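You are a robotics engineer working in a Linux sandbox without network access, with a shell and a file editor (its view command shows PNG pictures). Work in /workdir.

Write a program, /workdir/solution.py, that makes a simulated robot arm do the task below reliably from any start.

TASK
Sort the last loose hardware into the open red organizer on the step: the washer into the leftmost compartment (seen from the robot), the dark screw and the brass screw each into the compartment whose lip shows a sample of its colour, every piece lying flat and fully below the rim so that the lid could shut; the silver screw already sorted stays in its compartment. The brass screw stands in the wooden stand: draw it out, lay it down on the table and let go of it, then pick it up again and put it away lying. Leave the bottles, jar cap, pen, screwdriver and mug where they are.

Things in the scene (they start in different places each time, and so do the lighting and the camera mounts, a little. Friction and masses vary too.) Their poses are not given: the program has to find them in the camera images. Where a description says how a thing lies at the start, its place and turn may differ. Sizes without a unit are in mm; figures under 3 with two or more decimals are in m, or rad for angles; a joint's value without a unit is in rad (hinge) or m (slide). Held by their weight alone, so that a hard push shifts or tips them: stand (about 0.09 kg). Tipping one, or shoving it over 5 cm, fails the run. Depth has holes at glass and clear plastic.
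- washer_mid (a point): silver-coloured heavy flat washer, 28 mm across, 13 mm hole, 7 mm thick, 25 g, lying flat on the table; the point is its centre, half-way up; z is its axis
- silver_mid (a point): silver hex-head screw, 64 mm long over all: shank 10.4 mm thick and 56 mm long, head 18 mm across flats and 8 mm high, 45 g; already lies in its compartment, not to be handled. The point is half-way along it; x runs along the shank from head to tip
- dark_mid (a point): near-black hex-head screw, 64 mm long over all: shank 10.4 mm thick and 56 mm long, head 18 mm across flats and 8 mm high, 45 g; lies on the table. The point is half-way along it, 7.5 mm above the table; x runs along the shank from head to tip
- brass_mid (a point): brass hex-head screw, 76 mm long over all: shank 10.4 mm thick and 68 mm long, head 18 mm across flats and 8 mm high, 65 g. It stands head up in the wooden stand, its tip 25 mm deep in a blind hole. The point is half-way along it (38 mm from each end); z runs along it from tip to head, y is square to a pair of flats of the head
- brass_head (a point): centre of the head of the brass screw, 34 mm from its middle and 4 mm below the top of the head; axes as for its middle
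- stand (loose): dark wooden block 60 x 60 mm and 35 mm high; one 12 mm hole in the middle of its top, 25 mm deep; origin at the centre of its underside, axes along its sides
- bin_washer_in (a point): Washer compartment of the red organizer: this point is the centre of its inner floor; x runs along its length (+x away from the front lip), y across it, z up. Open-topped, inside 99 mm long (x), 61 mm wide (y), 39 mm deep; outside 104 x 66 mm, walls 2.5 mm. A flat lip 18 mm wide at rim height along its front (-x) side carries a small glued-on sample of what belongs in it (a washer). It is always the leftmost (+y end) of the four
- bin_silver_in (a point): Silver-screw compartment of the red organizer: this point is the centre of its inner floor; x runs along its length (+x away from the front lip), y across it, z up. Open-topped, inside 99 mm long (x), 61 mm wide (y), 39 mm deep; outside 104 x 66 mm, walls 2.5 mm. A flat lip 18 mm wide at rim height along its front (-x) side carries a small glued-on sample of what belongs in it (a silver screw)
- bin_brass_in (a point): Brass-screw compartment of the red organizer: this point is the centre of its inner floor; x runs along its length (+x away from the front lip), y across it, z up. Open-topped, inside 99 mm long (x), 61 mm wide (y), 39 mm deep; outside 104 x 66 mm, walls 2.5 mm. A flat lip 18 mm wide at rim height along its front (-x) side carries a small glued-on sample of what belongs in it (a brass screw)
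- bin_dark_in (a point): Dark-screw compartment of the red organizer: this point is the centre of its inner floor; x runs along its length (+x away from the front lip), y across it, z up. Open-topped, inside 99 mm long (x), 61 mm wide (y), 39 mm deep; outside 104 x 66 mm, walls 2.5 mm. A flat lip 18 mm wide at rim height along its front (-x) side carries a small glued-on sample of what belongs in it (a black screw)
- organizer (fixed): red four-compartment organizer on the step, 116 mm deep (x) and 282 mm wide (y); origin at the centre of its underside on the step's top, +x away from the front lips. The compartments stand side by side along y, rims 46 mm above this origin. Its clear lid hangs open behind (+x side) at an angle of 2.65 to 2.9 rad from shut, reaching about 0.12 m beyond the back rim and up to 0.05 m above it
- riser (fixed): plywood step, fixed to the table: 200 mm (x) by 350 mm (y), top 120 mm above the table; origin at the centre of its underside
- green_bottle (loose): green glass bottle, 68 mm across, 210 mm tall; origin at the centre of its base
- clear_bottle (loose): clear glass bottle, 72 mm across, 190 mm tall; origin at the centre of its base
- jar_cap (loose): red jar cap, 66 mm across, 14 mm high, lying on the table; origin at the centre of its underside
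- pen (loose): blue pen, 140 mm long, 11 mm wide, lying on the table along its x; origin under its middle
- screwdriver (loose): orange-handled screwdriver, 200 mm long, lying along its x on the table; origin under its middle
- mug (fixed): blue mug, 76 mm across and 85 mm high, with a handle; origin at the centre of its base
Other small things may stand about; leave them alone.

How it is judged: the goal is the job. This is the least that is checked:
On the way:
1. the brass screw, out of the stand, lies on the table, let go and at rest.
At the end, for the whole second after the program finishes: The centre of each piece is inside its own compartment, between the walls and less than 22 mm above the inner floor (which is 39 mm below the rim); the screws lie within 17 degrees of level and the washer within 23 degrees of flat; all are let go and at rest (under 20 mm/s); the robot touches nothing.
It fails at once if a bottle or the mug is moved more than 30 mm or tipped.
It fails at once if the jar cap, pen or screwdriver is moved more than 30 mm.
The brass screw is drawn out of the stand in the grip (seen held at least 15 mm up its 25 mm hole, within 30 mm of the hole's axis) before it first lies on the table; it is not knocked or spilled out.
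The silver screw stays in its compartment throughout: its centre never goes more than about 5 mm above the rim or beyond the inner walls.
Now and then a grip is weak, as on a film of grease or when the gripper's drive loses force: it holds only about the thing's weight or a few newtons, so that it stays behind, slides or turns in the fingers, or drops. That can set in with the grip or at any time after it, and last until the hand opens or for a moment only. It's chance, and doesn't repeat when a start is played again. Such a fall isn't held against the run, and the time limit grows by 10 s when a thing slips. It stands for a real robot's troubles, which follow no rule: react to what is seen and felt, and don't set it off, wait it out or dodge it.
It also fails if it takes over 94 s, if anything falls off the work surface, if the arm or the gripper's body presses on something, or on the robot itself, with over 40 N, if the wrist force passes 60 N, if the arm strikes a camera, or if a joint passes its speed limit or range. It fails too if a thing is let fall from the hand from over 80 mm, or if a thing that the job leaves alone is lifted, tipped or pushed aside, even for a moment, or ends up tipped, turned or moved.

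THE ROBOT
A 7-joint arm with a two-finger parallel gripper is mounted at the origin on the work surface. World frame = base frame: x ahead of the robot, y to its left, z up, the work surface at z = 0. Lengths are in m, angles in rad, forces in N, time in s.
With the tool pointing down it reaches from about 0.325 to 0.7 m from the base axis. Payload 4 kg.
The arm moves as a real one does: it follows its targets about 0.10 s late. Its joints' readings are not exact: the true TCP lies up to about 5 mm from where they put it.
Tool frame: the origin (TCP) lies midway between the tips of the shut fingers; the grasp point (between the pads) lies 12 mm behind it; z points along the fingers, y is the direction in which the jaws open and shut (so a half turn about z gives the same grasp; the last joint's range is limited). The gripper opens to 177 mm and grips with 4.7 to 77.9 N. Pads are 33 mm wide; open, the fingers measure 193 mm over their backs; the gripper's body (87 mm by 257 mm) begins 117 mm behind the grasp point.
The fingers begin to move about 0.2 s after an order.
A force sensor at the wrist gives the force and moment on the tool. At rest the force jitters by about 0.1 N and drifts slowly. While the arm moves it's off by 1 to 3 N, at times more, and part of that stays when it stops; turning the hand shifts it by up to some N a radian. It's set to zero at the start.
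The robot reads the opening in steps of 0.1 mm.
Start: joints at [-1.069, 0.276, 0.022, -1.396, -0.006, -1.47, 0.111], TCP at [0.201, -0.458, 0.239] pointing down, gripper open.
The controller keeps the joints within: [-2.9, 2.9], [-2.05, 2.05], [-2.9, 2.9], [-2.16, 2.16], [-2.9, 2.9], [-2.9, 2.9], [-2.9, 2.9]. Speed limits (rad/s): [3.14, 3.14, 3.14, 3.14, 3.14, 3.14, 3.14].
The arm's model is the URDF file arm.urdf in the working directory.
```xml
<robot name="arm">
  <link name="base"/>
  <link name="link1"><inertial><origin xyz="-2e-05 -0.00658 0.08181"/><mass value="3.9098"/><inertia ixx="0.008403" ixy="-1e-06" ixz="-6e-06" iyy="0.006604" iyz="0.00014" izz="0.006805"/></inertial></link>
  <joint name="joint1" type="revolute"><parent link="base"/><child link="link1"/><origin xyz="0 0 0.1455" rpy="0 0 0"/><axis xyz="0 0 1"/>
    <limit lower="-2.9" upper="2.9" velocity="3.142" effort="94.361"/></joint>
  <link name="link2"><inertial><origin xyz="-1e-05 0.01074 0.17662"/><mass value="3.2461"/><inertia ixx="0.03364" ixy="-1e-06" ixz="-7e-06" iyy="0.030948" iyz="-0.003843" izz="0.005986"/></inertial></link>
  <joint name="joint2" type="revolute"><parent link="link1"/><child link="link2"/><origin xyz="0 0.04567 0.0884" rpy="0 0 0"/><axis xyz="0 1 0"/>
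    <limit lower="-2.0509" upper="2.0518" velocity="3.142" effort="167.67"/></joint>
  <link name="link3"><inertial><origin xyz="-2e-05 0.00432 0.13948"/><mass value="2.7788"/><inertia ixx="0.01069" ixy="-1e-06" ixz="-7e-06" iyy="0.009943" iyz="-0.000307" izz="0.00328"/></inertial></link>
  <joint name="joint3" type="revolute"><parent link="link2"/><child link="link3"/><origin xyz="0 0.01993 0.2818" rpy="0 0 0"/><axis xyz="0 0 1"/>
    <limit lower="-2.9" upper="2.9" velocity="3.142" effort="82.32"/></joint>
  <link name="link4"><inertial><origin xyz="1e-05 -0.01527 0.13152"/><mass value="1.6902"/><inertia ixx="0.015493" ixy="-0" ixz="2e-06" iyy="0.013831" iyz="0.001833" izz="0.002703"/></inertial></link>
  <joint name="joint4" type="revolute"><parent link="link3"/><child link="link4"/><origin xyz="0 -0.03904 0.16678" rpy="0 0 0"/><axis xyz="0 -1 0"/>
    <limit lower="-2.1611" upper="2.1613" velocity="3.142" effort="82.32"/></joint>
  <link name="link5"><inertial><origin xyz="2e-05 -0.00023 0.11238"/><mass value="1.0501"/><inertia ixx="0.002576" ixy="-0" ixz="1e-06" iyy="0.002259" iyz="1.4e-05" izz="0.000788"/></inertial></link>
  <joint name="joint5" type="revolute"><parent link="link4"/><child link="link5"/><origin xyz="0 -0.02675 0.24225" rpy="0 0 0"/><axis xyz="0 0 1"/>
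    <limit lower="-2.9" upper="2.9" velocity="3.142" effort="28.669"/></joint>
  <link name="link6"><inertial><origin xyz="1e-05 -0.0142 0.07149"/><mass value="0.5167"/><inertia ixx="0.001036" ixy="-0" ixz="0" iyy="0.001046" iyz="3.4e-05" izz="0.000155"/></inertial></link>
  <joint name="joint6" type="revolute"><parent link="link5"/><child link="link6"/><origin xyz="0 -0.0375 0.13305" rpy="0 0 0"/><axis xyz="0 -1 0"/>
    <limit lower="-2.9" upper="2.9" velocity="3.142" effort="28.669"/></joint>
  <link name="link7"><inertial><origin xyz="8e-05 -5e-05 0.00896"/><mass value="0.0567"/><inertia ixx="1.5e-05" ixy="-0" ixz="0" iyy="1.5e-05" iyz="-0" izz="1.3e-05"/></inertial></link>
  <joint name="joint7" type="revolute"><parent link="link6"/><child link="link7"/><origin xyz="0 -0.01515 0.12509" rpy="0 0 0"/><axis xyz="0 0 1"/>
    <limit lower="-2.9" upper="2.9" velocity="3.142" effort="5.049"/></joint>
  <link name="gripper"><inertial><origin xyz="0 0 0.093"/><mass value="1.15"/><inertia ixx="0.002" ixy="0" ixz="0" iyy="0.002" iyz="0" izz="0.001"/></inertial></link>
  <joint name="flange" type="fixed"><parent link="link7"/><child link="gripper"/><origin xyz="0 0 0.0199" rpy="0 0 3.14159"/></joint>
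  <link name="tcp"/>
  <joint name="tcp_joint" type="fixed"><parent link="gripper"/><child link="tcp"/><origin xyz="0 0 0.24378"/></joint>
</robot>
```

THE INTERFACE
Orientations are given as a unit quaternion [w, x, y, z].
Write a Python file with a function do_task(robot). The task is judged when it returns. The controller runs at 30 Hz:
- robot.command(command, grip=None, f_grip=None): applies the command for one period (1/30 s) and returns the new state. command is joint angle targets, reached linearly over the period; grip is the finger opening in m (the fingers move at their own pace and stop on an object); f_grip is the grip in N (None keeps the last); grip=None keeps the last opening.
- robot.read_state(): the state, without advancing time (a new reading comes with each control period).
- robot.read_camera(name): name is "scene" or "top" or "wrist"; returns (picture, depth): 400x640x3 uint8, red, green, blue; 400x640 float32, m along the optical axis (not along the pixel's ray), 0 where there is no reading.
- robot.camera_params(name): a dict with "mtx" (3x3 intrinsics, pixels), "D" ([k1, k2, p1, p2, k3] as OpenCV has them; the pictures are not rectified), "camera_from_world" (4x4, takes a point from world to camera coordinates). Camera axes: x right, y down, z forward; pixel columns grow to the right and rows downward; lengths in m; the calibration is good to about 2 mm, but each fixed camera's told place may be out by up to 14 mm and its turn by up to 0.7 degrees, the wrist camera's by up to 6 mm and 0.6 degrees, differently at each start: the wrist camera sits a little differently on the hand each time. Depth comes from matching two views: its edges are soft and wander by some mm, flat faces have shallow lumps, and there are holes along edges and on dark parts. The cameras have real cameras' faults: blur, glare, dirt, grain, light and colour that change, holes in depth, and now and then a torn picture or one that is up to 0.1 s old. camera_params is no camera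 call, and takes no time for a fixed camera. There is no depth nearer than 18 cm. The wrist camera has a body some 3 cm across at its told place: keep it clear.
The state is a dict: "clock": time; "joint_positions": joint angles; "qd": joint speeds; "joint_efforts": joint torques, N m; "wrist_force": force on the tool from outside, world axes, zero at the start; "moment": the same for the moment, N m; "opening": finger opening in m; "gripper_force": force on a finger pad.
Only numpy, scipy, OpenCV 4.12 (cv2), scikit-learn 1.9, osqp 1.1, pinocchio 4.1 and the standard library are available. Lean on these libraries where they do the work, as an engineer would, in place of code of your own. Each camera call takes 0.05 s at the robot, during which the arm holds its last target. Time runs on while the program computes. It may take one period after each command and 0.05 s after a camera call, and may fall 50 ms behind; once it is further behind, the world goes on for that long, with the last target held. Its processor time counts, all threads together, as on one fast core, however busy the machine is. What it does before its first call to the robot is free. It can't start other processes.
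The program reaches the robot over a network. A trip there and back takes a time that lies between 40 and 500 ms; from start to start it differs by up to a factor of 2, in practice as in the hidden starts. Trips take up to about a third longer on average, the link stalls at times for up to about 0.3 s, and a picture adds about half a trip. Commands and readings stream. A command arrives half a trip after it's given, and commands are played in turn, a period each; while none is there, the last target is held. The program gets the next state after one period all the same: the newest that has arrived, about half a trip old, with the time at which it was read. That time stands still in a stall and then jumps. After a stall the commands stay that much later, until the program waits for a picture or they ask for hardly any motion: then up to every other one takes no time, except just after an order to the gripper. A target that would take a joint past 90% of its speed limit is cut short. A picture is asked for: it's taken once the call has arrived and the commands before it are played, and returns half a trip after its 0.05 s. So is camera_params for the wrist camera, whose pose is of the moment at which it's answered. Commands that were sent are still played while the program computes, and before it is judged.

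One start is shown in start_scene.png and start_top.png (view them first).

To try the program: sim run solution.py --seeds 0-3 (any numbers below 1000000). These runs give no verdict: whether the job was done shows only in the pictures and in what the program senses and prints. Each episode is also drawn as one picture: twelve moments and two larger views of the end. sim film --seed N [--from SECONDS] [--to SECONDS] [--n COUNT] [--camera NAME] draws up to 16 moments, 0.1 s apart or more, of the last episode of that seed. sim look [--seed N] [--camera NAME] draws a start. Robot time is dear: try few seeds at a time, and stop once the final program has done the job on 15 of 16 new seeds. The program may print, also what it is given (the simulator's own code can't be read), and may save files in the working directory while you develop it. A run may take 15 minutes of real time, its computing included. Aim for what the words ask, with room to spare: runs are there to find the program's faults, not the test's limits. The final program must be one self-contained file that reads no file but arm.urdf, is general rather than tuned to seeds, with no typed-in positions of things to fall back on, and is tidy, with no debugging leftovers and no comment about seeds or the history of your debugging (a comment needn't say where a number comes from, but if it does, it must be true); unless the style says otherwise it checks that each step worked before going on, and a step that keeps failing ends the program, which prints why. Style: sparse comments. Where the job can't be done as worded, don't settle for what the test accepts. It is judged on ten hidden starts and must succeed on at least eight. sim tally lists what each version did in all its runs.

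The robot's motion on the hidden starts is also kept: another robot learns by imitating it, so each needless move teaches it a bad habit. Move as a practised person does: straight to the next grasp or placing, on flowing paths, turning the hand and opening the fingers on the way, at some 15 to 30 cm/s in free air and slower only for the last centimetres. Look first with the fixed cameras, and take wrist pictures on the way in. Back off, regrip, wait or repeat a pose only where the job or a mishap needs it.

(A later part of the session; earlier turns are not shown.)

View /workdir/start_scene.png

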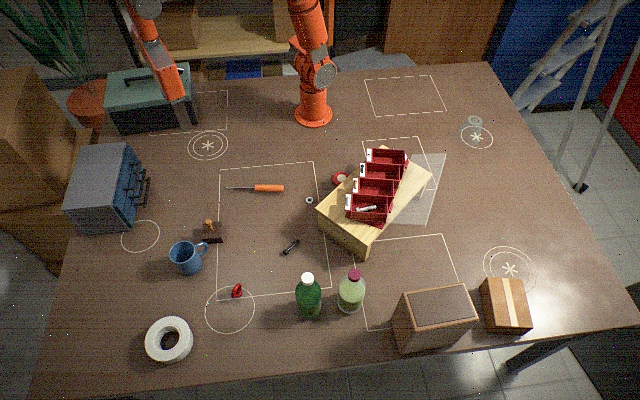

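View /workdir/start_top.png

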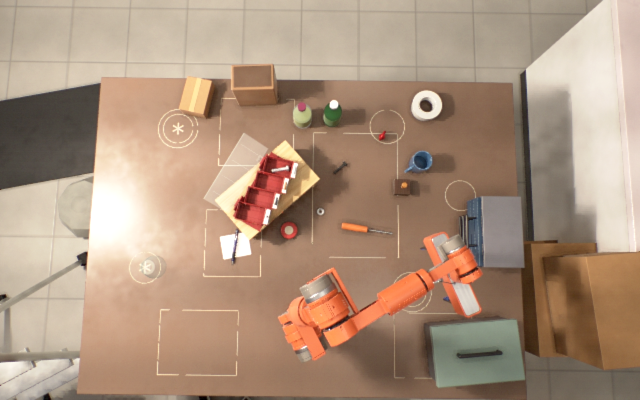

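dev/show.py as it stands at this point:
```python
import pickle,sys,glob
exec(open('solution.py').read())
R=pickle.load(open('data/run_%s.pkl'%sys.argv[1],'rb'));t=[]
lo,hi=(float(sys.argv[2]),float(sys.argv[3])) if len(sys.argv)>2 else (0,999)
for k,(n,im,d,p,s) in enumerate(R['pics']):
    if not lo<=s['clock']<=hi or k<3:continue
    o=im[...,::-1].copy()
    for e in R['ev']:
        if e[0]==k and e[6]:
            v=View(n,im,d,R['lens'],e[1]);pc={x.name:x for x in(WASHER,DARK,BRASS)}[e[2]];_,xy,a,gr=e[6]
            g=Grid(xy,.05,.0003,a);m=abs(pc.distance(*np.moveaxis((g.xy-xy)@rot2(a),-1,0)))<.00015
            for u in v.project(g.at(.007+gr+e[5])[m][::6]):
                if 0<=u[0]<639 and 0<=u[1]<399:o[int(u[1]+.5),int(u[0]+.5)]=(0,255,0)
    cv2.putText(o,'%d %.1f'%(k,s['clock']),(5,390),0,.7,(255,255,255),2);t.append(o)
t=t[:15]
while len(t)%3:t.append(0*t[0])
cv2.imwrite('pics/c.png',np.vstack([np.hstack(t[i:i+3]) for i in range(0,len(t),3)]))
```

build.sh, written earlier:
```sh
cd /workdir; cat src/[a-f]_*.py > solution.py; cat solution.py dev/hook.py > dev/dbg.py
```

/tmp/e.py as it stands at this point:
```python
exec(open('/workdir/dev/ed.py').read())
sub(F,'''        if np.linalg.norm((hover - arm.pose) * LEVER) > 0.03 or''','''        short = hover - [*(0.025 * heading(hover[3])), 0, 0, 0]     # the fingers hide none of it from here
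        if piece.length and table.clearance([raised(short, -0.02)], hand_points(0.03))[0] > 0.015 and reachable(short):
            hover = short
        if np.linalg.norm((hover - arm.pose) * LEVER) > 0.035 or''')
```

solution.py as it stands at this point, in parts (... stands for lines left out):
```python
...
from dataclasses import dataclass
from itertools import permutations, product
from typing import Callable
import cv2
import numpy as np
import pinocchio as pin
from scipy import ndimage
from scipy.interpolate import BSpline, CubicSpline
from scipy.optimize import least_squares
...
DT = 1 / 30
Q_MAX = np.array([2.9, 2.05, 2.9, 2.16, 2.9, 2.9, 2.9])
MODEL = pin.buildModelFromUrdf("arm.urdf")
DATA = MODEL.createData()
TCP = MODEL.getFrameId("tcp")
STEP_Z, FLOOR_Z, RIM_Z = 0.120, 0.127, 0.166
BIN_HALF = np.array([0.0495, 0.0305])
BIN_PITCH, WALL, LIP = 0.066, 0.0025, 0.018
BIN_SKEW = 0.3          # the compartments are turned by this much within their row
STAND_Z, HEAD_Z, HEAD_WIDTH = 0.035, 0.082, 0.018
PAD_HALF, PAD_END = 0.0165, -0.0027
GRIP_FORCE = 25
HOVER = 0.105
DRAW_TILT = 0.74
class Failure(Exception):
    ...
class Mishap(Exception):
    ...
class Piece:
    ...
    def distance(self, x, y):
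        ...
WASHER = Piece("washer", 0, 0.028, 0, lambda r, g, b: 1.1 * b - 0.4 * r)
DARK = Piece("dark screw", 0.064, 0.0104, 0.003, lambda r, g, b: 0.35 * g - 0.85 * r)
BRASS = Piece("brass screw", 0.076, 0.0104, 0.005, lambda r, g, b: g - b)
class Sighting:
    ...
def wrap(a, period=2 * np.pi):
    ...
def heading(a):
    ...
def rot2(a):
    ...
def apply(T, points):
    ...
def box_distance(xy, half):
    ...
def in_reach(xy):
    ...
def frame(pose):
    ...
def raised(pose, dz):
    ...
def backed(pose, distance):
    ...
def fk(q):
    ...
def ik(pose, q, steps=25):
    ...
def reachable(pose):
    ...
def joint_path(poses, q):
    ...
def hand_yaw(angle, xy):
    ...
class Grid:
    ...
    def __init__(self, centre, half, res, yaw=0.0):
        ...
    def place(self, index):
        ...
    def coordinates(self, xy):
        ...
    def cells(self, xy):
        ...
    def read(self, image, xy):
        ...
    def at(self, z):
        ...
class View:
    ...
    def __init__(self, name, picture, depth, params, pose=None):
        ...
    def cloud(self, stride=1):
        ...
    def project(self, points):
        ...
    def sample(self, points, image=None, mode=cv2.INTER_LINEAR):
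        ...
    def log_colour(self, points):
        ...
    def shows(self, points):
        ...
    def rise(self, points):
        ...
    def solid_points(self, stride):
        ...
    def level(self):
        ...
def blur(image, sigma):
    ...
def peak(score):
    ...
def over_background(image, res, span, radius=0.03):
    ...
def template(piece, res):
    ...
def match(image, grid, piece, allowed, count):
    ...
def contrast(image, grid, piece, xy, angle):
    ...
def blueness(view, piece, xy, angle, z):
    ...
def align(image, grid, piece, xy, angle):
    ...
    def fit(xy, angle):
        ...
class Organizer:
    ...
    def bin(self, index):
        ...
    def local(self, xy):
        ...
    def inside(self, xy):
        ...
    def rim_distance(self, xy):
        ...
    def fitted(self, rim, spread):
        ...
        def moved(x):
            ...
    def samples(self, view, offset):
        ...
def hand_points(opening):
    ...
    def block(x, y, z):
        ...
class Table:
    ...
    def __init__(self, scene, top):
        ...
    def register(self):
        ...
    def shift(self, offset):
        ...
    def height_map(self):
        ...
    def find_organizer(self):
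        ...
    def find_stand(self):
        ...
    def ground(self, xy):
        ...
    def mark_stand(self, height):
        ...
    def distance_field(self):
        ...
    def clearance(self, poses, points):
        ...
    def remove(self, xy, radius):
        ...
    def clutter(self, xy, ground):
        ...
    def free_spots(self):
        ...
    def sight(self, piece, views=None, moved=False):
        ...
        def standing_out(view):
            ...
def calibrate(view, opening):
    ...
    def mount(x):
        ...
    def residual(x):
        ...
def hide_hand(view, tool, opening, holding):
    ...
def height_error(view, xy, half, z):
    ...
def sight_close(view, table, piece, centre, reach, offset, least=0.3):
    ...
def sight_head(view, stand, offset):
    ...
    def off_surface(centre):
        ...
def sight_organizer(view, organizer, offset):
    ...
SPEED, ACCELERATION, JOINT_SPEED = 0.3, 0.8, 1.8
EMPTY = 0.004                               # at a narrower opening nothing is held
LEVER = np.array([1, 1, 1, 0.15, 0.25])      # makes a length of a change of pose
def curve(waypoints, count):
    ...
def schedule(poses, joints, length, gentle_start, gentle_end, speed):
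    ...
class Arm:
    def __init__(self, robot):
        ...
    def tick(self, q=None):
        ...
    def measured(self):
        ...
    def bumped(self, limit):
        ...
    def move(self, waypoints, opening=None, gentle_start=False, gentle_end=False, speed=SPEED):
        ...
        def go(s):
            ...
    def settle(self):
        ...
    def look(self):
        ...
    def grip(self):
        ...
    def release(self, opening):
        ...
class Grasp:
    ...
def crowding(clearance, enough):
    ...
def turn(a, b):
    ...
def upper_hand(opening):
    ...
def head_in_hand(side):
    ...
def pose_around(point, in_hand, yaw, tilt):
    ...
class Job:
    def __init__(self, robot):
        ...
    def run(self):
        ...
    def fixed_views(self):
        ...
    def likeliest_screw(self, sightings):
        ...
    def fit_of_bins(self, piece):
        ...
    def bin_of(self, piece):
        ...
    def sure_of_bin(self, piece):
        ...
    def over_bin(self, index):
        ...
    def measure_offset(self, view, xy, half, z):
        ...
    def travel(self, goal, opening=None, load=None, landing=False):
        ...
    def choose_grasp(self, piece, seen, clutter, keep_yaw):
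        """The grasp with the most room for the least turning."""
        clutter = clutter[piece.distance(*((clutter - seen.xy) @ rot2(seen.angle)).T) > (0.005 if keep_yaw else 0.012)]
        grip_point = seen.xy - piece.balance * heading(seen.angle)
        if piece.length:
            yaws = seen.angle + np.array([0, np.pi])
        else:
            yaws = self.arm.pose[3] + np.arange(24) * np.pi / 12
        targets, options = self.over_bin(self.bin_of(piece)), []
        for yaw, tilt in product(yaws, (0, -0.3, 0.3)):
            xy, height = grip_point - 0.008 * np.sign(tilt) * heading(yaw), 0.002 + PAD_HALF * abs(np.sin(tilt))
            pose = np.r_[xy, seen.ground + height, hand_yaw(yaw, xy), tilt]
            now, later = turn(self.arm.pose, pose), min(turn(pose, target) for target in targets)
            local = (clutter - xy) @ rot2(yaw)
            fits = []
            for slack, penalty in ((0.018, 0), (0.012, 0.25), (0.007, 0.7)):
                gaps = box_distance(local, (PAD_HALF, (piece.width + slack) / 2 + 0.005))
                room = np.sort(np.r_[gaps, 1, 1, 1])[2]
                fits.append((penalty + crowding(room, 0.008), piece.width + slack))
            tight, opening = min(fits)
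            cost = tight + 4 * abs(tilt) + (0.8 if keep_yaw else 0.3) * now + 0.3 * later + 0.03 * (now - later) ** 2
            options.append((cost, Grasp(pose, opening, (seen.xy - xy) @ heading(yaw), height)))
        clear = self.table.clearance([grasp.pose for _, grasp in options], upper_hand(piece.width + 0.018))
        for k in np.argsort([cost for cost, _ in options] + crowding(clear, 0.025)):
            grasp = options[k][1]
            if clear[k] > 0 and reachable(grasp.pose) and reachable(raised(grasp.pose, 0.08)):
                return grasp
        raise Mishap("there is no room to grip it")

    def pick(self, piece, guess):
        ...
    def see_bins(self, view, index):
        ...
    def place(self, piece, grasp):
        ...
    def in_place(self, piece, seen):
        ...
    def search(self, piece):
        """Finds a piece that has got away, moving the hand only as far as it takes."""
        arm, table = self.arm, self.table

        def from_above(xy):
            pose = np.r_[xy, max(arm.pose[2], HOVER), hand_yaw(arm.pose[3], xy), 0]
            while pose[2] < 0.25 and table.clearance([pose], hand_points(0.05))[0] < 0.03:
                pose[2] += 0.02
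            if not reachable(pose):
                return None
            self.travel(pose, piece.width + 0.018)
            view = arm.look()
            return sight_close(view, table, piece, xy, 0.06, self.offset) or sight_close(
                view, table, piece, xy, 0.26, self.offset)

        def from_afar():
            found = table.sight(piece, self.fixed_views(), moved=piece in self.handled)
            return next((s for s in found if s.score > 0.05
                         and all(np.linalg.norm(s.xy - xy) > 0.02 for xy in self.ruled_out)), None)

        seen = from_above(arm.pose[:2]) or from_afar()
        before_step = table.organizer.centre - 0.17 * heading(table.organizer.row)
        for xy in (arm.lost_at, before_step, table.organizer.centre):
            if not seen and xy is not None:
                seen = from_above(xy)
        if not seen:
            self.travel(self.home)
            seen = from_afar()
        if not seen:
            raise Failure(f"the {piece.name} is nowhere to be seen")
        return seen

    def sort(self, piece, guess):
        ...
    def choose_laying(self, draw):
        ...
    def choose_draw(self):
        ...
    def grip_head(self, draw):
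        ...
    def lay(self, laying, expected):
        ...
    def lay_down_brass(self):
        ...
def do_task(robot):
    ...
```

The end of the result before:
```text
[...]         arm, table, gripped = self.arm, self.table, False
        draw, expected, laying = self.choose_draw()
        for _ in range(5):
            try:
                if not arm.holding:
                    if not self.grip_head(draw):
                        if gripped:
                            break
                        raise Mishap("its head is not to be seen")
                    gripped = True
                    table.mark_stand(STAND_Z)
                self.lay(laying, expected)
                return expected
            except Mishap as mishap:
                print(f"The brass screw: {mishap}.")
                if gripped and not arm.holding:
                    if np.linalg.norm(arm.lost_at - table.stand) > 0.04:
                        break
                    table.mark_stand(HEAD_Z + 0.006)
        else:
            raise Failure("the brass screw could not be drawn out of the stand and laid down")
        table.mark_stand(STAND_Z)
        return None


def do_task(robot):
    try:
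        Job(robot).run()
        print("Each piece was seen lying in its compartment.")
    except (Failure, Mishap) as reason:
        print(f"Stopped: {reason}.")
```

```bash
cd /workdir && export OMP_NUM_THREADS=1 && cat > /tmp/e.py <<'EOF'
exec(open('/workdir/dev/ed.py').read())
sub(F,'''        for yaw, tilt in product(yaws, (0, -0.3, 0.3)):
            xy, height = grip_point - 0.008 * np.sign(tilt) * heading(yaw), 0.002 + PAD_HALF * abs(np.sin(tilt))
''','''        for yaw, tilt in product(yaws, (0, -0.3, 0.3, -0.55, 0.55)):
            xy, height = grip_point - 0.024 * np.sin(tilt) * heading(yaw), 0.002 + PAD_HALF * abs(np.sin(tilt))
''')
EOF
python /tmp/e.py; sh dev/build.sh; cat dev/hook.py | head -80; cat /tmp/i31.txt | head -40; ls dev; grep -n INJECT= dev/inj31.py; python dev/dry.py 0 40 | tail -42
```

```text


import pickle, builtins
_task = do_task
INJECT=[]
class Spy:
    def __init__(s, r): s.r=r; s.log=[]; s.pics=[]; s.ev=[];s.n=0;s.t=0;s.last=None
    def command(s,q,grip=None,f_grip=None):
        if grip==0 and s.last!=0: s.n+=1;s.t=0
        s.last=grip;s.t+=1
        for n,t,kind in INJECT:
            if n==s.n and grip==0 and t*30<=s.t<t*30+(7 if kind=='drop' else 50):
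                if s.t<t*30+1: s.w=s.log[-1][2]['opening'];builtins.print('   INJECT',kind,fk(q)[:3,3])
                if kind=='drop':grip=s.w+.005
                else:f_grip=4.7;grip=s.w+kind
        st=s.r.command(q,grip=grip,f_grip=f_grip); s.log.append((np.array(q),grip,st)); return st
    def read_state(s): return s.r.read_state()
    def camera_params(s,n): return s.r.camera_params(n)
    def read_camera(s,n):
        im,d=s.r.read_camera(n); s.pics.append((n,im,d,s.r.camera_params(n) if n!='wrist' else None,s.r.read_state())); return im,d
def do_task(robot):
    np.set_printoptions(precision=4,suppress=True,linewidth=200,legacy='1.25')
    spy=Spy(robot);G=globals();jobs=[]
    def P(*a): builtins.print('%5.1f'%robot.read_state()['clock'],*a)
    G['print']=P
    def trace(owner,name,fmt):
        f=G[name] if owner is None else getattr(owner,name)
        def g(*a,**k):
            r=f(*a,**k);t=fmt(a,r)
            if t is not None:P(' ',name,t)
            return r
        G.__setitem__(name,g) if owner is None else setattr(owner,name,g)
    def sc(a,r):
        spy.ev.append((len(spy.pics)-1,a[0].pose,a[2].name,a[3].copy(),a[4],a[5],r and (r.score,r.xy.copy(),r.angle,r.ground)))
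        return (a[2].name,a[4],'off %.1f'%(a[5]*1e3),r and ('%.2f'%r.score,r.xy,(r.xy-a[3])*1e3,'%.2f'%r.angle,r.ground))
    trace(None,'sight_close',sc)
    trace(None,'sight_head',lambda a,r:r if r is None else (r,(r[:2]-a[1])*1e3))
    trace(Arm,'grip',lambda a,r:(r,round(a[0].state['gripper_force'],1)))
    trace(Arm,'move',lambda a,r:None if r else ('BUMP',a[0].pose))
    trace(Job,'see_bins',lambda a,r:(r,a[2],'off %.1f'%(a[0].offset*1e3),a[0].samples[1:].T.round(1).tolist()))
    trace(Job,'choose_grasp',lambda a,r:(r.pose,round(r.opening,3),a[0].table.clearance([r.pose],upper_hand(.04))) if a[4] else None)
    trace(Job,'choose_draw',lambda a,r:(r[0],r[2]))
    trace(Job,'__init__',lambda a,r:jobs.append(a[0]))
    try:_task(spy)
    finally:
        key=int(abs(spy.pics[1][3]['camera_from_world'][0,3])*1e6);P('key',key)
        J=jobs[0].arm if jobs else None;pickle.dump(dict(log=spy.log,pics=spy.pics,ev=spy.ev,lens=J and J.lens,mount=J and J.mount),open('/workdir/data/run_%d.pkl'%key,'wb'))
seed 31: ran (12.69 s, 1.68 s of it while the program computed)
  peaks (forces smoothed over 0.04 s; joint_speed as a share of its limit): {'wrist_N': 2.22, 'joint_speed': 0.2}
  printed:
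      4.0   sight_close ('washer', 0.04, 'off -4.4', ('0.99', array([ 0.634 , -0.1786]), array([-3.,  3.]), '0.00', 0.0))
      4.0   choose_grasp (array([ 0.634 , -0.1786,  0.002 ,  0.1554,  0.    ]), 0.046, array([0.04], dtype=float32))
      5.7   grip (0.026418, 25.0)
       INJECT drop [0.5512 0.1207 0.1879]
      8.4 The washer: it slipped out of the fingers.
      8.9   sight_close ('washer', 0.06, 'off -4.4', None)
      8.9   sight_close ('washer', 0.26, 'off -4.4', None)
      9.5 The washer: there is no room to grip it.
      9.6   sight_close ('washer', 0.06, 'off -4.4', None)
      9.7   sight_close ('washer', 0.26, 'off -4.4', None)
     10.1 The washer: there is no room to grip it.
     10.2   sight_close ('washer', 0.06, 'off -4.4', None)
     10.3   sight_close ('washer', 0.26, 'off -4.4', None)
     10.8 The washer: there is no room to grip it.
     10.9   sight_close ('washer', 0.06, 'off -4.4', None)
     10.9   sight_close ('washer', 0.26, 'off -4.4', None)
     11.4 The washer: there is no room to grip it.
     11.4 Stopped: the washer could not be put away.
     11.4 key 69693
seed 31 drawn, picture: /workdir/pics/film_64_31.png
1 run
brief.py
build.sh
cap.py
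col.py
dbg.py
dry.py
ed.py
hook.py
inj30.py
inj31.py
inj32.py
inj33.py
inj34.py
inj35.py
lips.py
replay.py
run_col.py
run_touch.py
show.py
t1.py
t2.py
t3.py
t4.py
t5.py
t6.py
t7.py
touch.py
trace.py
v1.py
v2.py
v3.py
v4.py
1244:INJECT=[(1,2.35,'drop'),(4,2.0,'drop')]
0 | 27s | qd 1.8 | w q7 -0.3 t0.0 o18 c27 | q4 -1.39 | d q7 0.8 t0.0 o18 c40 | q4 -1.06 | draw -1 y-2.3 c40 lay y-2.3 d0.27 c40 | b q7 2.4 t0.0 o18 c40 | q4 -1.31
1 | 26s | qd 1.4 | w q7 -0.3 t0.0 o18 c40 | q4 -1.18 | d q7 -1.9 t0.0 o18 c36 | q4 -1.07 | draw -1 y0.4 c40 lay y0.8 d0.12 c35 | b q7 -1.1 t0.0 o18 c40 | q4 -0.70
2 | 26s | qd 1.4 | w q7 -0.6 t0.0 o18 c10 | q4 -1.49 | d q7 0.3 t0.0 o18 c40 | q4 -1.19 | draw -1 y0.2 c40 lay y0.6 d0.13 c32 | b q7 -1.2 t0.0 o18 c40 | q4 -1.42
3 | 26s | qd 1.8 | w q7 -0.2 t0.0 o18 c40 | q4 -1.13 | d q7 -1.1 t0.0 o18 c40 | q4 -1.08 | draw +1 y1.0 c40 lay y0.6 d0.12 c40 | b q7 -0.8 t0.0 o18 c40 | q4 -0.87
4 | 26s | qd 1.6 | w q7 -0.2 t0.0 o18 c40 | q4 -1.21 | d q7 -1.2 t0.0 o18 c40 | q4 -0.87 | draw -1 y0.4 c40 lay y1.3 d0.18 c36 | b q7 -1.5 t0.0 o18 c40 | q4 -1.13
5 | 26s | qd 1.4 | w q7 -0.2 t0.0 o18 c40 | q4 -1.08 | d q7 -1.2 t0.0 o18 c40 | q4 -0.99 | draw -1 y0.3 c40 lay y1.2 d0.19 c39 | b q7 -1.4 t0.0 o18 c40 | q4 -0.69
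6 | 25s | qd 1.4 | w q7 -0.7 t0.0 o18 c39 | q4 -1.51 | d q7 -1.2 t0.0 o18 c40 | q4 -1.13 | draw -1 y0.4 c40 lay y0.4 d0.13 c40 | b q7 -0.9 t0.0 o18 c40 | q4 -1.41
7 | 26s | qd 1.4 | w q7 -0.2 t0.0 o18 c40 | q4 -1.25 | d q7 0.8 t0.0 o18 c40 | q4 -1.14 | draw -1 y0.5 c40 lay y0.5 d0.13 c40 | b q7 -0.8 t0.0 o18 c40 | q4 -0.78
8 | 26s | qd 1.4 | w q7 -0.2 t0.0 o18 c40 | q4 -1.29 | d q7 0.4 t0.0 o18 c15 | q4 -0.96 | draw -1 y0.4 c40 lay y0.8 d0.14 c40 | b q7 -1.2 t0.0 o18 c40 | q4 -1.22
9 | 26s | qd 1.5 | w q7 -0.3 t0.0 o18 c40 | q4 -1.17 | d q7 -0.6 t0.0 o18 c35 | q4 -1.09 | draw -1 y0.4 c40 lay y0.8 d0.12 c40 | b q7 -1.0 t0.0 o18 c40 | q4 -0.81
10 | 25s | qd 1.8 | w q7 -0.5 t0.0 o18 c25 | q4 -1.22 | d q7 -0.4 t0.0 o18 c36 | q4 -0.86 | draw +1 y0.8 c40 lay y0.8 d0.13 c40 | b q7 -1.0 t0.0 o18 c40 | q4 -1.13
11 | 25s | qd 1.8 | w q7 -1.2 t-0.3 o18 c20 | q4 -1.68 | d q7 -0.7 t0.0 o18 c16 | q4 -1.33 | draw +1 y0.9 c40 lay y0.5 d0.14 c40 | b q7 -0.9 t0.0 o18 c40 | q4 -1.16
12 | 26s | qd 1.4 | w q7 -0.3 t0.0 o18 c40 | q4 -1.26 | d q7 0.3 t0.0 o18 c28 | q4 -0.81 | draw -1 y0.3 c40 lay y0.7 d0.14 c40 | b q7 -1.2 t0.0 o18 c40 | q4 -1.15
13 | 26s | qd 1.8 | w q7 0.0 t0.0 o18 c39 | q4 -0.84 | d q7 0.2 t0.0 o18 c40 | q4 -0.82 | draw +1 y1.5 c40 lay y1.1 d0.14 c40 | b q7 -1.2 t0.0 o18 c40 | q4 -0.67
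14 | 25s | qd 1.7 | w q7 -0.6 t0.0 o18 c40 | q4 -1.37 | d q7 -0.9 t0.0 o18 c40 | q4 -0.85 | draw +1 y1.7 c40 lay y1.3 d0.27 c40 | b q7 -1.2 t0.0 o18 c36 | q4 -1.23
15 | 27s | qd 1.7 | w q7 -0.2 t0.0 o18 c31 | q4 -1.02 | d q7 1.0 t0.0 o18 c40 | q4 -0.97 | draw -1 y0.2 c40 lay y0.6 d0.16 c40 | b q7 -0.9 t0.0 o18 c40 | q4 -0.73
16 | 26s | qd 1.8 | w q7 0.0 t0.0 o18 c25 | q4 -1.23 | d q7 0.4 t0.0 o18 c10 | q4 -1.11 | draw -1 y0.2 c40 lay y0.2 d0.16 c40 | b q7 -0.4 t0.0 o18 c40 | q4 -1.22
17 | 26s | qd 1.6 | w q7 -0.3 t0.0 o18 c37 | q4 -1.23 | d q7 0.4 t0.0 o18 c40 | q4 -1.14 | draw -1 y0.3 c40 lay y0.7 d0.12 c36 | b q7 -1.1 t0.0 o18 c40 | q4 -0.85
18 | 25s | qd 1.6 | w q7 -0.4 t0.0 o18 c37 | q4 -1.23 | d q7 1.1 t0.0 o18 c18 | q4 -0.93 | draw +1 y-3.0 c40 lay y-2.6 d0.13 c36 | b q7 2.1 t0.0 o18 c40 | q4 -1.16
19 | 27s | qd 1.8 | w q7 1.9 t0.0 o18 c18 | q4 -1.21 | d q7 -0.8 t0.0 o18 c40 | q4 -1.17 | draw -1 y0.6 c40 lay y0.6 d0.13 c40 | b q7 -1.0 t0.0 o18 c40 | q4 -1.02
20 | 26s | qd 1.3 | w q7 -0.3 t0.0 o18 c40 | q4 -1.24 | d q7 0.1 t0.0 o18 c40 | q4 -0.82 | draw -1 y0.6 c40 lay y1.0 d0.13 c37 | b q7 -1.1 t0.0 o18 c40 | q4 -1.14
21 | 25s | qd 1.8 | w q7 -0.2 t0.0 o18 c40 | q4 -1.27 | d q7 -1.6 t0.0 o18 c40 | q4 -1.19 | draw -1 y0.2 c40 lay y0.6 d0.11 c40 | b q7 -0.8 t0.0 o18 c40 | q4 -0.93
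22 | 25s | qd 1.2 | w q7 -0.7 t0.0 o18 c40 | q4 -1.57 | d q7 -1.8 t0.0 o18 c40 | q4 -1.09 | draw -1 y0.6 c40 lay y0.6 d0.13 c34 | b q7 -1.1 t0.0 o18 c40 | q4 -1.44
23 | 25s | qd 1.3 | w q7 -0.5 t0.0 o18 c40 | q4 -1.23 | d q7 0.5 t0.0 o18 c40 | q4 -1.06 | draw -1 y0.6 c40 lay y1.0 d0.14 c40 | b q7 -1.4 t0.0 o18 c40 | q4 -0.49
24 | 26s | qd 1.6 | w q7 -0.6 t0.0 o18 c17 | q4 -1.22 | d q7 -1.3 t0.0 o18 c40 | q4 -0.88 | draw -1 y0.3 c40 lay y0.3 d0.16 c38 | b q7 -0.6 t0.0 o18 c40 | q4 -1.14
25 | 25s | qd 1.6 | w q7 -0.2 t0.0 o18 c40 | q4 -1.35 | d q7 -0.4 t0.0 o18 c10 | q4 -1.24 | draw -1 y0.4 c40 lay y0.4 d0.13 c32 | b q7 -0.8 t0.0 o18 c40 | q4 -0.92
26 | 25s | qd 1.5 | w q7 -0.6 t0.0 o18 c38 | q4 -1.21 | d q7 -0.6 t0.0 o18 c40 | q4 -0.84 | draw -1 y0.2 c40 lay y0.6 d0.12 c36 | b q7 -1.1 t0.0 o18 c40 | q4 -1.12
27 | 27s | qd 1.5 | w q7 -0.0 t0.0 o18 c29 | q4 -1.37 | d q7 -1.9 t0.0 o18 c40 | q4 -1.28 | draw -1 y0.5 c40 lay y0.5 d0.12 c40 | b q7 -0.8 t0.0 o18 c40 | q4 -1.00
28 | 26s | qd 1.6 | w q7 -0.2 t0.0 o18 c40 | q4 -1.13 | d q7 -1.1 t0.0 o18 c32 | q4 -0.82 | draw -1 y0.4 c40 lay y0.8 d0.14 c40 | b q7 -1.0 t0.0 o18 c40 | q4 -1.06
29 | 26s | qd 1.8 | w q7 -0.3 t0.0 o18 c25 | q4 -1.41 | d q7 0.7 t0.0 o18 c40 | q4 -1.30 | draw +1 y0.8 c40 lay y0.8 d0.14 c30 | b q7 -1.0 t0.0 o18 c40 | q4 -0.97
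30 | 25s | qd 1.3 | w q7 -0.3 t0.0 o18 c40 | q4 -1.07 | d q7 -0.9 t0.0 o18 c40 | q4 -0.58 | draw -1 y0.4 c40 lay y0.8 d0.18 c40 | b q7 -1.1 t0.0 o18 c40 | q4 -0.96
31 | 26s | qd 1.3 | w q7 -0.3 t0.0 o18 c40 | q4 -1.21 | d q7 -1.0 t0.0 o18 c40 | q4 -1.07 | draw -1 y0.5 c40 lay y0.5 d0.15 c40 | b q7 -0.9 t0.0 o18 c40 | q4 -0.63
32 | 27s | qd 1.7 | w q7 -0.3 t0.0 o18 c38 | q4 -1.13 | d q7 -0.1 t0.0 o18 c40 | q4 -0.67 | draw -1 y0.5 c40 lay y0.5 d0.12 c37 | b q7 -0.7 t0.0 o18 c40 | q4 -1.03
33 | 25s | qd 1.8 | w q7 -0.4 t0.0 o18 c40 | q4 -1.36 | d q7 -0.0 t0.0 o18 c40 | q4 -1.22 | draw +1 y1.6 c32 lay y0.7 d0.16 c40 | b q7 -0.9 t0.0 o18 c40 | q4 -0.81
34 | 25s | qd 1.8 | w q7 -0.0 t0.0 o18 c40 | q4 -1.19 | d q7 -1.5 t0.0 o18 c40 | q4 -0.88 | draw +1 y1.0 c40 lay y1.0 d0.15 c40 | b q7 -1.0 t0.0 o18 c40 | q4 -1.12
35 | 25s | qd 1.5 | w q7 -0.3 t0.0 o18 c40 | q4 -1.10 | d q7 -1.5 t0.0 o18 c40 | q4 -0.99 | draw -1 y0.5 c40 lay y0.9 d0.10 c35 | b q7 -1.2 t0.0 o18 c40 | q4 -0.60
36 | 26s | qd 1.3 | w q7 -0.3 t0.0 o18 c25 | q4 -1.52 | d q7 -0.5 t0.0 o18 c36 | q4 -1.10 | draw -1 y0.5 c40 lay y0.5 d0.13 c40 | b q7 -1.0 t0.0 o18 c40 | q4 -1.41
37 | 25s | qd 1.5 | w q7 -0.2 t0.0 o18 c40 | q4 -1.39 | d q7 -2.2 t0.0 o18 c32 | q4 -1.28 | draw -1 y0.5 c40 lay y0.5 d0.15 c40 | b q7 -0.9 t0.0 o18 c40 | q4 -0.95
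38 | 26s | qd 1.8 | w q7 -0.1 t0.0 o18 c40 | q4 -1.14 | d q7 -0.3 t0.0 o18 c40 | q4 -0.83 | draw -1 y0.3 c40 lay y0.3 d0.16 c38 | b q7 -0.6 t0.0 o18 c40 | q4 -1.08
39 | 26s | qd 1.5 | w q7 -0.1 t0.0 o18 c40 | q4 -1.15 | d q7 0.9 t0.0 o18 c40 | q4 -1.03 | draw +1 y-2.6 c40 lay y-2.2 d0.13 c35 | b q7 2.1 t0.0 o18 c40 | q4 -0.62
```

```bash
cd /workdir && export OMP_NUM_THREADS=1 && inj(){ sed "s/^INJECT=\[\]/INJECT=$2/" dev/dbg.py > dev/inj$1.py; sim run dev/inj$1.py --seeds $1 > /tmp/i$1.txt; cat /tmp/i$1.txt; }; inj 31 "[(1,2.35,'drop')]"
```

```text
seed 31: ran (18.44 s, 1.35 s of it while the program computed)
  peaks (forces smoothed over 0.04 s; joint_speed as a share of its limit): {'wrist_N': 2.52, 'joint_speed': 0.32}
  printed:
      4.1   sight_close ('washer', 0.04, 'off -4.4', ('0.99', array([ 0.634 , -0.1782]), array([-3. ,  3.4]), '0.00', 0.0))
      4.1   choose_grasp (array([ 0.634 , -0.1782,  0.002 ,  0.1554,  0.    ]), 0.046, array([0.04], dtype=float32))
      5.8   grip (0.026418, 25.0)
       INJECT drop [0.5511 0.1211 0.1879]
      8.5 The washer: it slipped out of the fingers.
      9.2   sight_close ('washer', 0.06, 'off -4.4', None)
      9.2   sight_close ('washer', 0.26, 'off -4.4', None)
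     10.4   sight_close ('washer', 0.06, 'off -4.4', None)
     10.5   sight_close ('washer', 0.26, 'off -4.4', None)
     11.7   sight_close ('washer', 0.06, 'off -4.4', None)
     11.8   sight_close ('washer', 0.26, 'off -4.4', None)
     13.2   sight_close ('washer', 0.06, 'off -4.4', None)
     13.3   sight_close ('washer', 0.26, 'off -4.4', None)
     17.1 Stopped: the washer is nowhere to be seen.
     17.1 key 69693
seed 31 drawn, picture: /workdir/pics/film_67_31.png
1 run
```

```bash
cd /workdir && export OMP_NUM_THREADS=1 && python dev/show.py 69693 8 18; sim film --seed 31 --from 7.6 --to 9 --n 8 --camera scene
```

View /workdir/pics/film_67_31.png

View /workdir/pics/c.png

```text
picture: /workdir/pics/part_2_31.png
```

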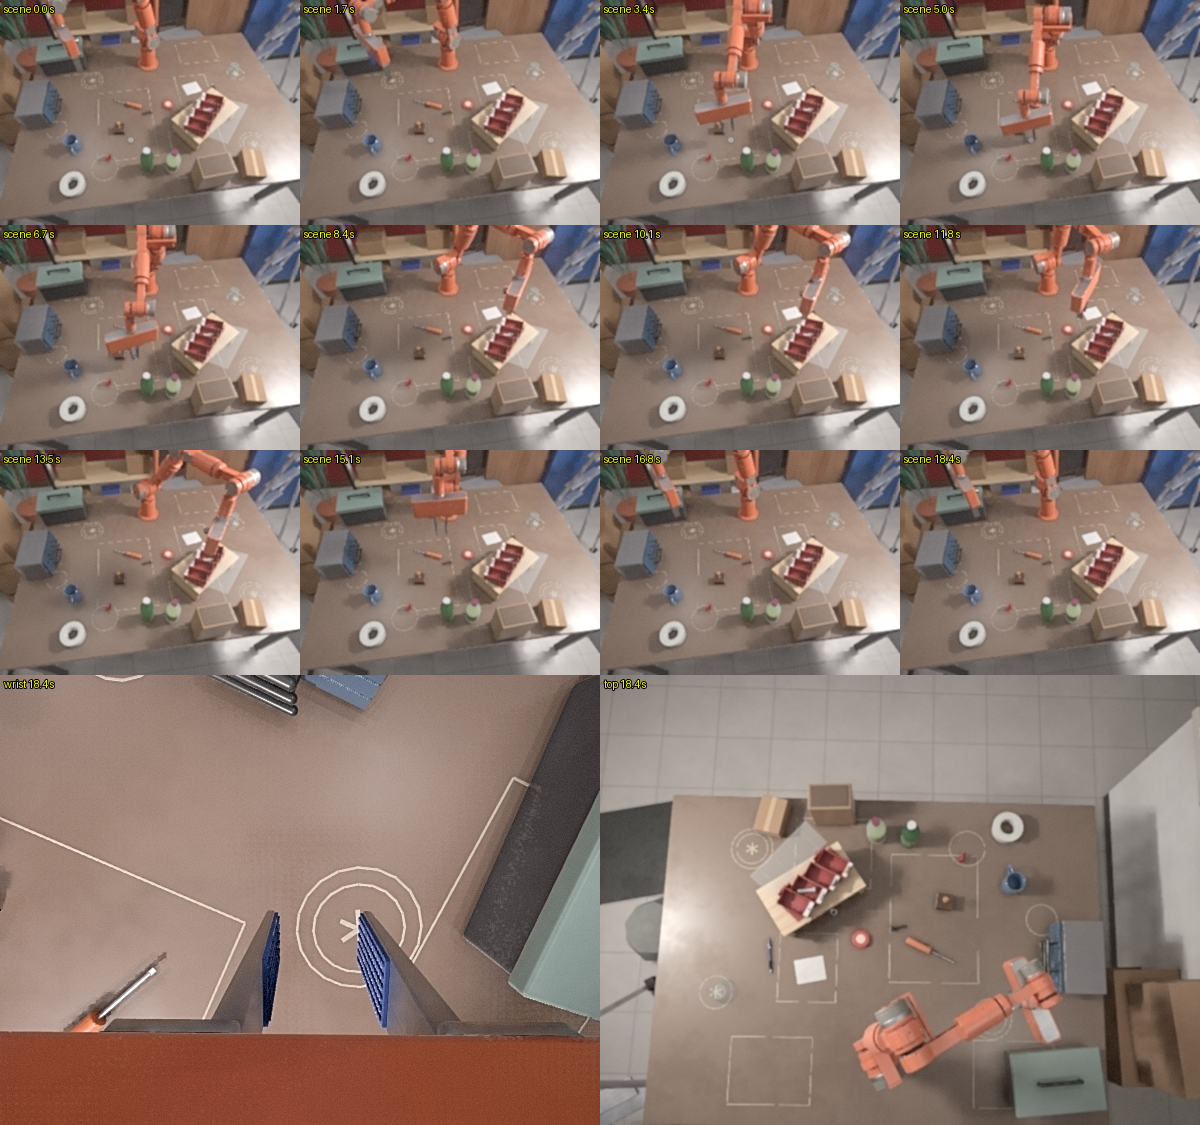

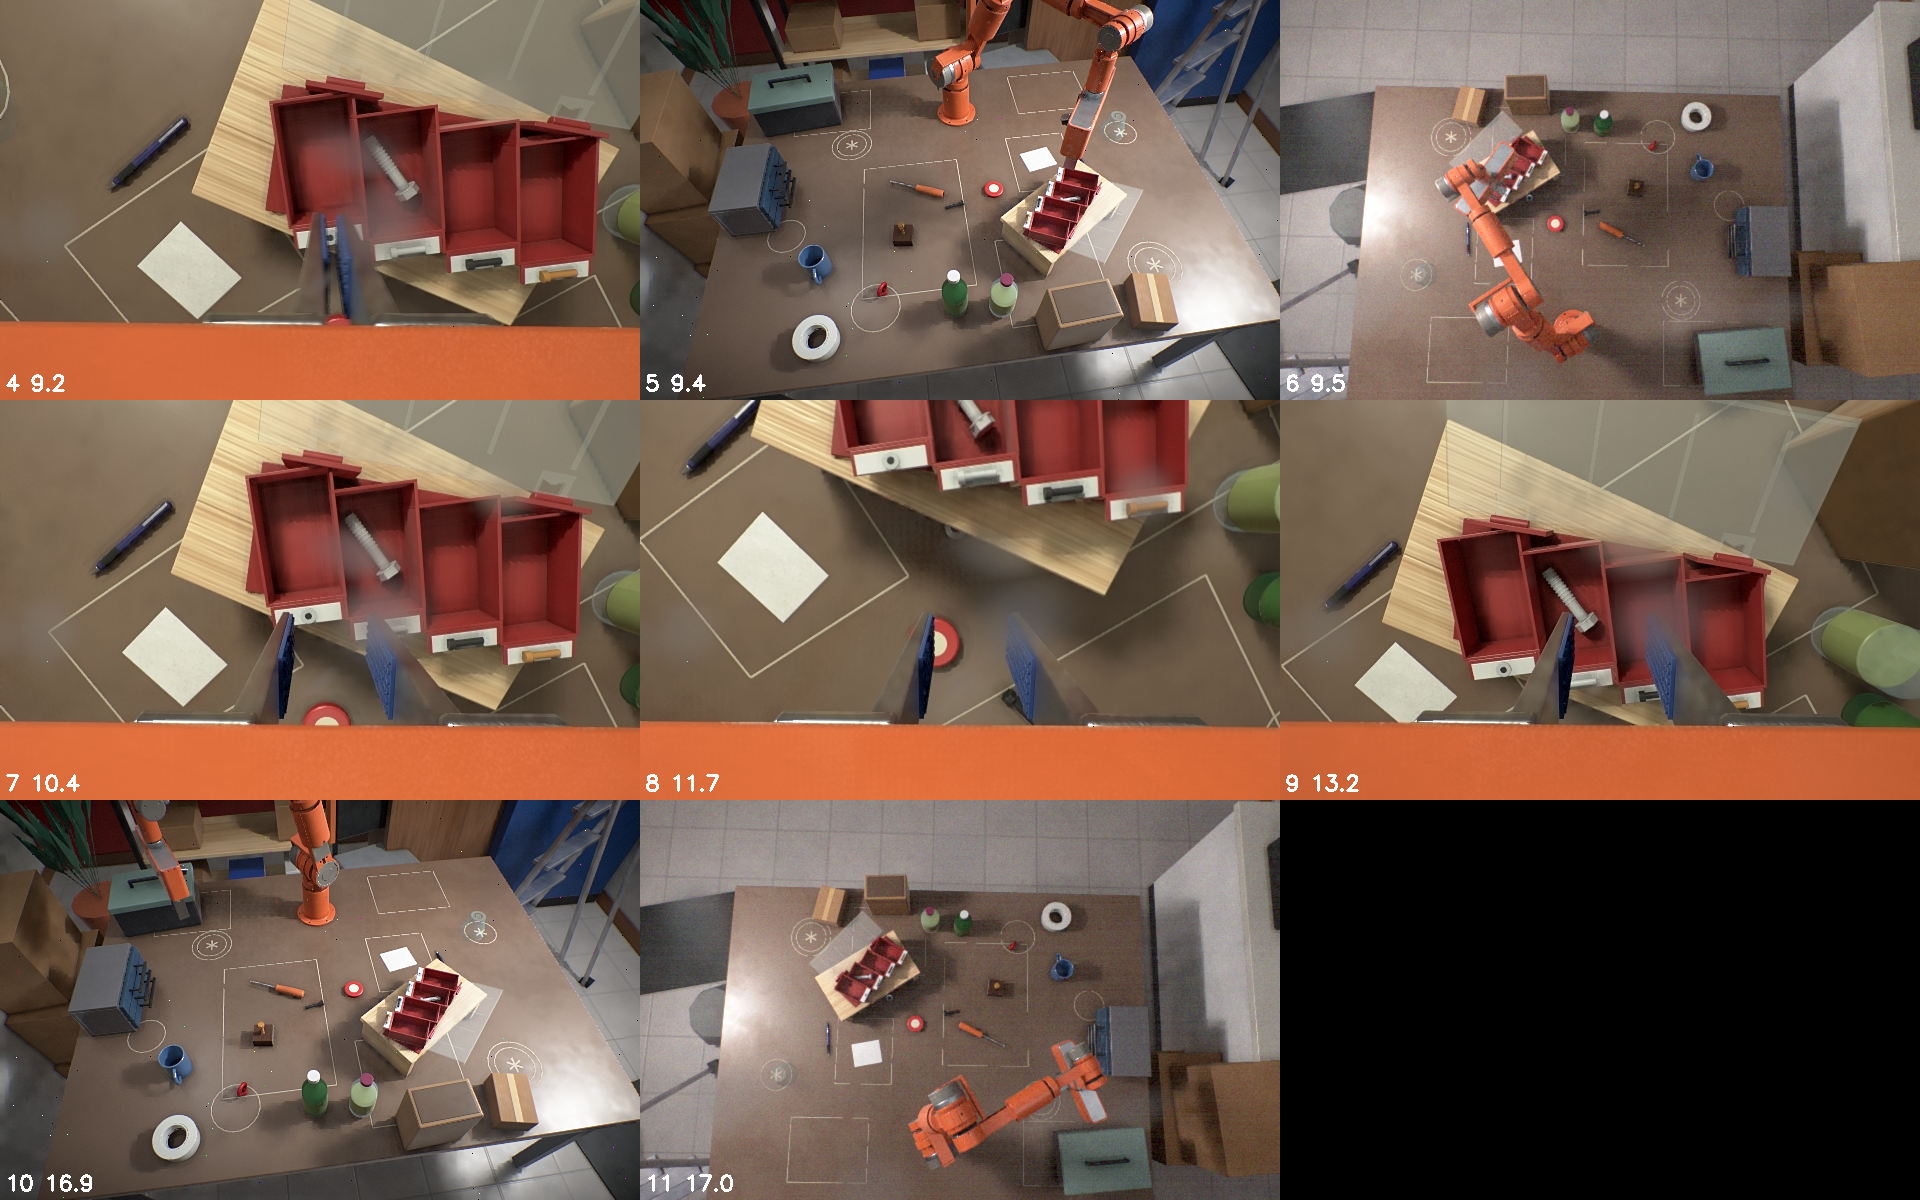

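```bash
cd /workdir && export OMP_NUM_THREADS=1 && cat > /tmp/e.py <<'EOF'
exec(open('/workdir/dev/ed.py').read())
sub(F,'centre - 0.17 * heading(table.organizer.row)','centre - 0.22 * heading(table.organizer.row)')
EOF
python /tmp/e.py; sh dev/build.sh; inj(){ sed "s/^INJECT=\[\]/INJECT=$2/" dev/dbg.py > dev/inj$1.py; sim run dev/inj$1.py --seeds $1 > /tmp/i$1.txt; cat /tmp/i$1.txt; }; inj 31 "[(1,2.35,'drop')]"
```

```text
seed 31: ran (26.71 s, 2.48 s of it while the program computed)
  peaks (forces smoothed over 0.04 s; joint_speed as a share of its limit): {'wrist_N': 4.7, 'joint_speed': 0.22}
  printed:
      4.0   sight_close ('washer', 0.04, 'off -4.4', ('0.99', array([ 0.634 , -0.1786]), array([-3.,  3.]), '0.00', 0.0))
      4.0   choose_grasp (array([ 0.634 , -0.1786,  0.002 ,  0.1554,  0.    ]), 0.046, array([0.04], dtype=float32))
      5.7   grip (0.026418, 25.0)
       INJECT drop [0.5487 0.1294 0.1913]
      8.4 The washer: it slipped out of the fingers.
      8.8   sight_close ('washer', 0.06, 'off -4.4', None)
      8.9   sight_close ('washer', 0.26, 'off -4.4', None)
     10.7   sight_close ('washer', 0.04, 'off -3.4', None)
     10.8   sight_close ('washer', 0.04, 'off -3.4', None)
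     10.8 The washer: it is not where it was expected.
     10.9   sight_close ('washer', 0.06, 'off -3.4', None)
     11.1   sight_close ('washer', 0.26, 'off -3.4', None)
     12.6   sight_close ('washer', 0.06, 'off -3.4', None)
     12.7   sight_close ('washer', 0.26, 'off -3.4', None)
     14.0   sight_close ('washer', 0.06, 'off -3.4', None)
     14.1   sight_close ('washer', 0.26, 'off -3.4', ('0.54', array([0.5295, 0.1778]), array([78.4, 85.6]), '0.00', 0.12))
     15.2   sight_close ('washer', 0.04, 'off -3.4', None)
     15.3   sight_close ('washer', 0.04, 'off -3.5', None)
     15.3 The washer: it is not where it was expected.
     16.1   sight_close ('washer', 0.06, 'off -3.5', None)
     16.2   sight_close ('washer', 0.26, 'off -3.5', None)
     17.5   sight_close ('washer', 0.06, 'off -3.5', None)
     17.6   sight_close ('washer', 0.26, 'off -3.5', None)
     19.0   sight_close ('washer', 0.06, 'off -3.5', None)
     19.1   sight_close ('washer', 0.26, 'off -3.5', ('0.57', array([0.5297, 0.1778]), array([78.6, 85.6]), '0.00', 0.12))
     20.1   sight_close ('washer', 0.04, 'off -3.5', None)
     20.3   sight_close ('washer', 0.04, 'off -3.5', None)
     20.3 The washer: it is not where it was expected.
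     21.0   sight_close ('washer', 0.06, 'off -3.5', None)
     21.1   sight_close ('washer', 0.26, 'off -3.5', None)
     22.6   sight_close ('washer', 0.06, 'off -3.5', None)
     22.7   sight_close ('washer', 0.26, 'off -3.5', None)
     24.0   sight_close ('washer', 0.06, 'off -3.5', None)
     24.1   sight_close ('washer', 0.26, 'off -3.5', ('0.57', array([0.5301, 0.1778]), array([79. , 85.6]), '0.00', 0.12))
     25.2   sight_close ('washer', 0.04, 'off -3.3', None)
     25.3   sight_close ('washer', 0.04, 'off -3.5', None)
     25.3 The washer: it is not where it was expected.
     25.3 Stopped: the washer could not be put away.
     25.3 key 69693
seed 31 drawn, picture: /workdir/pics/film_68_31.png
1 run
```

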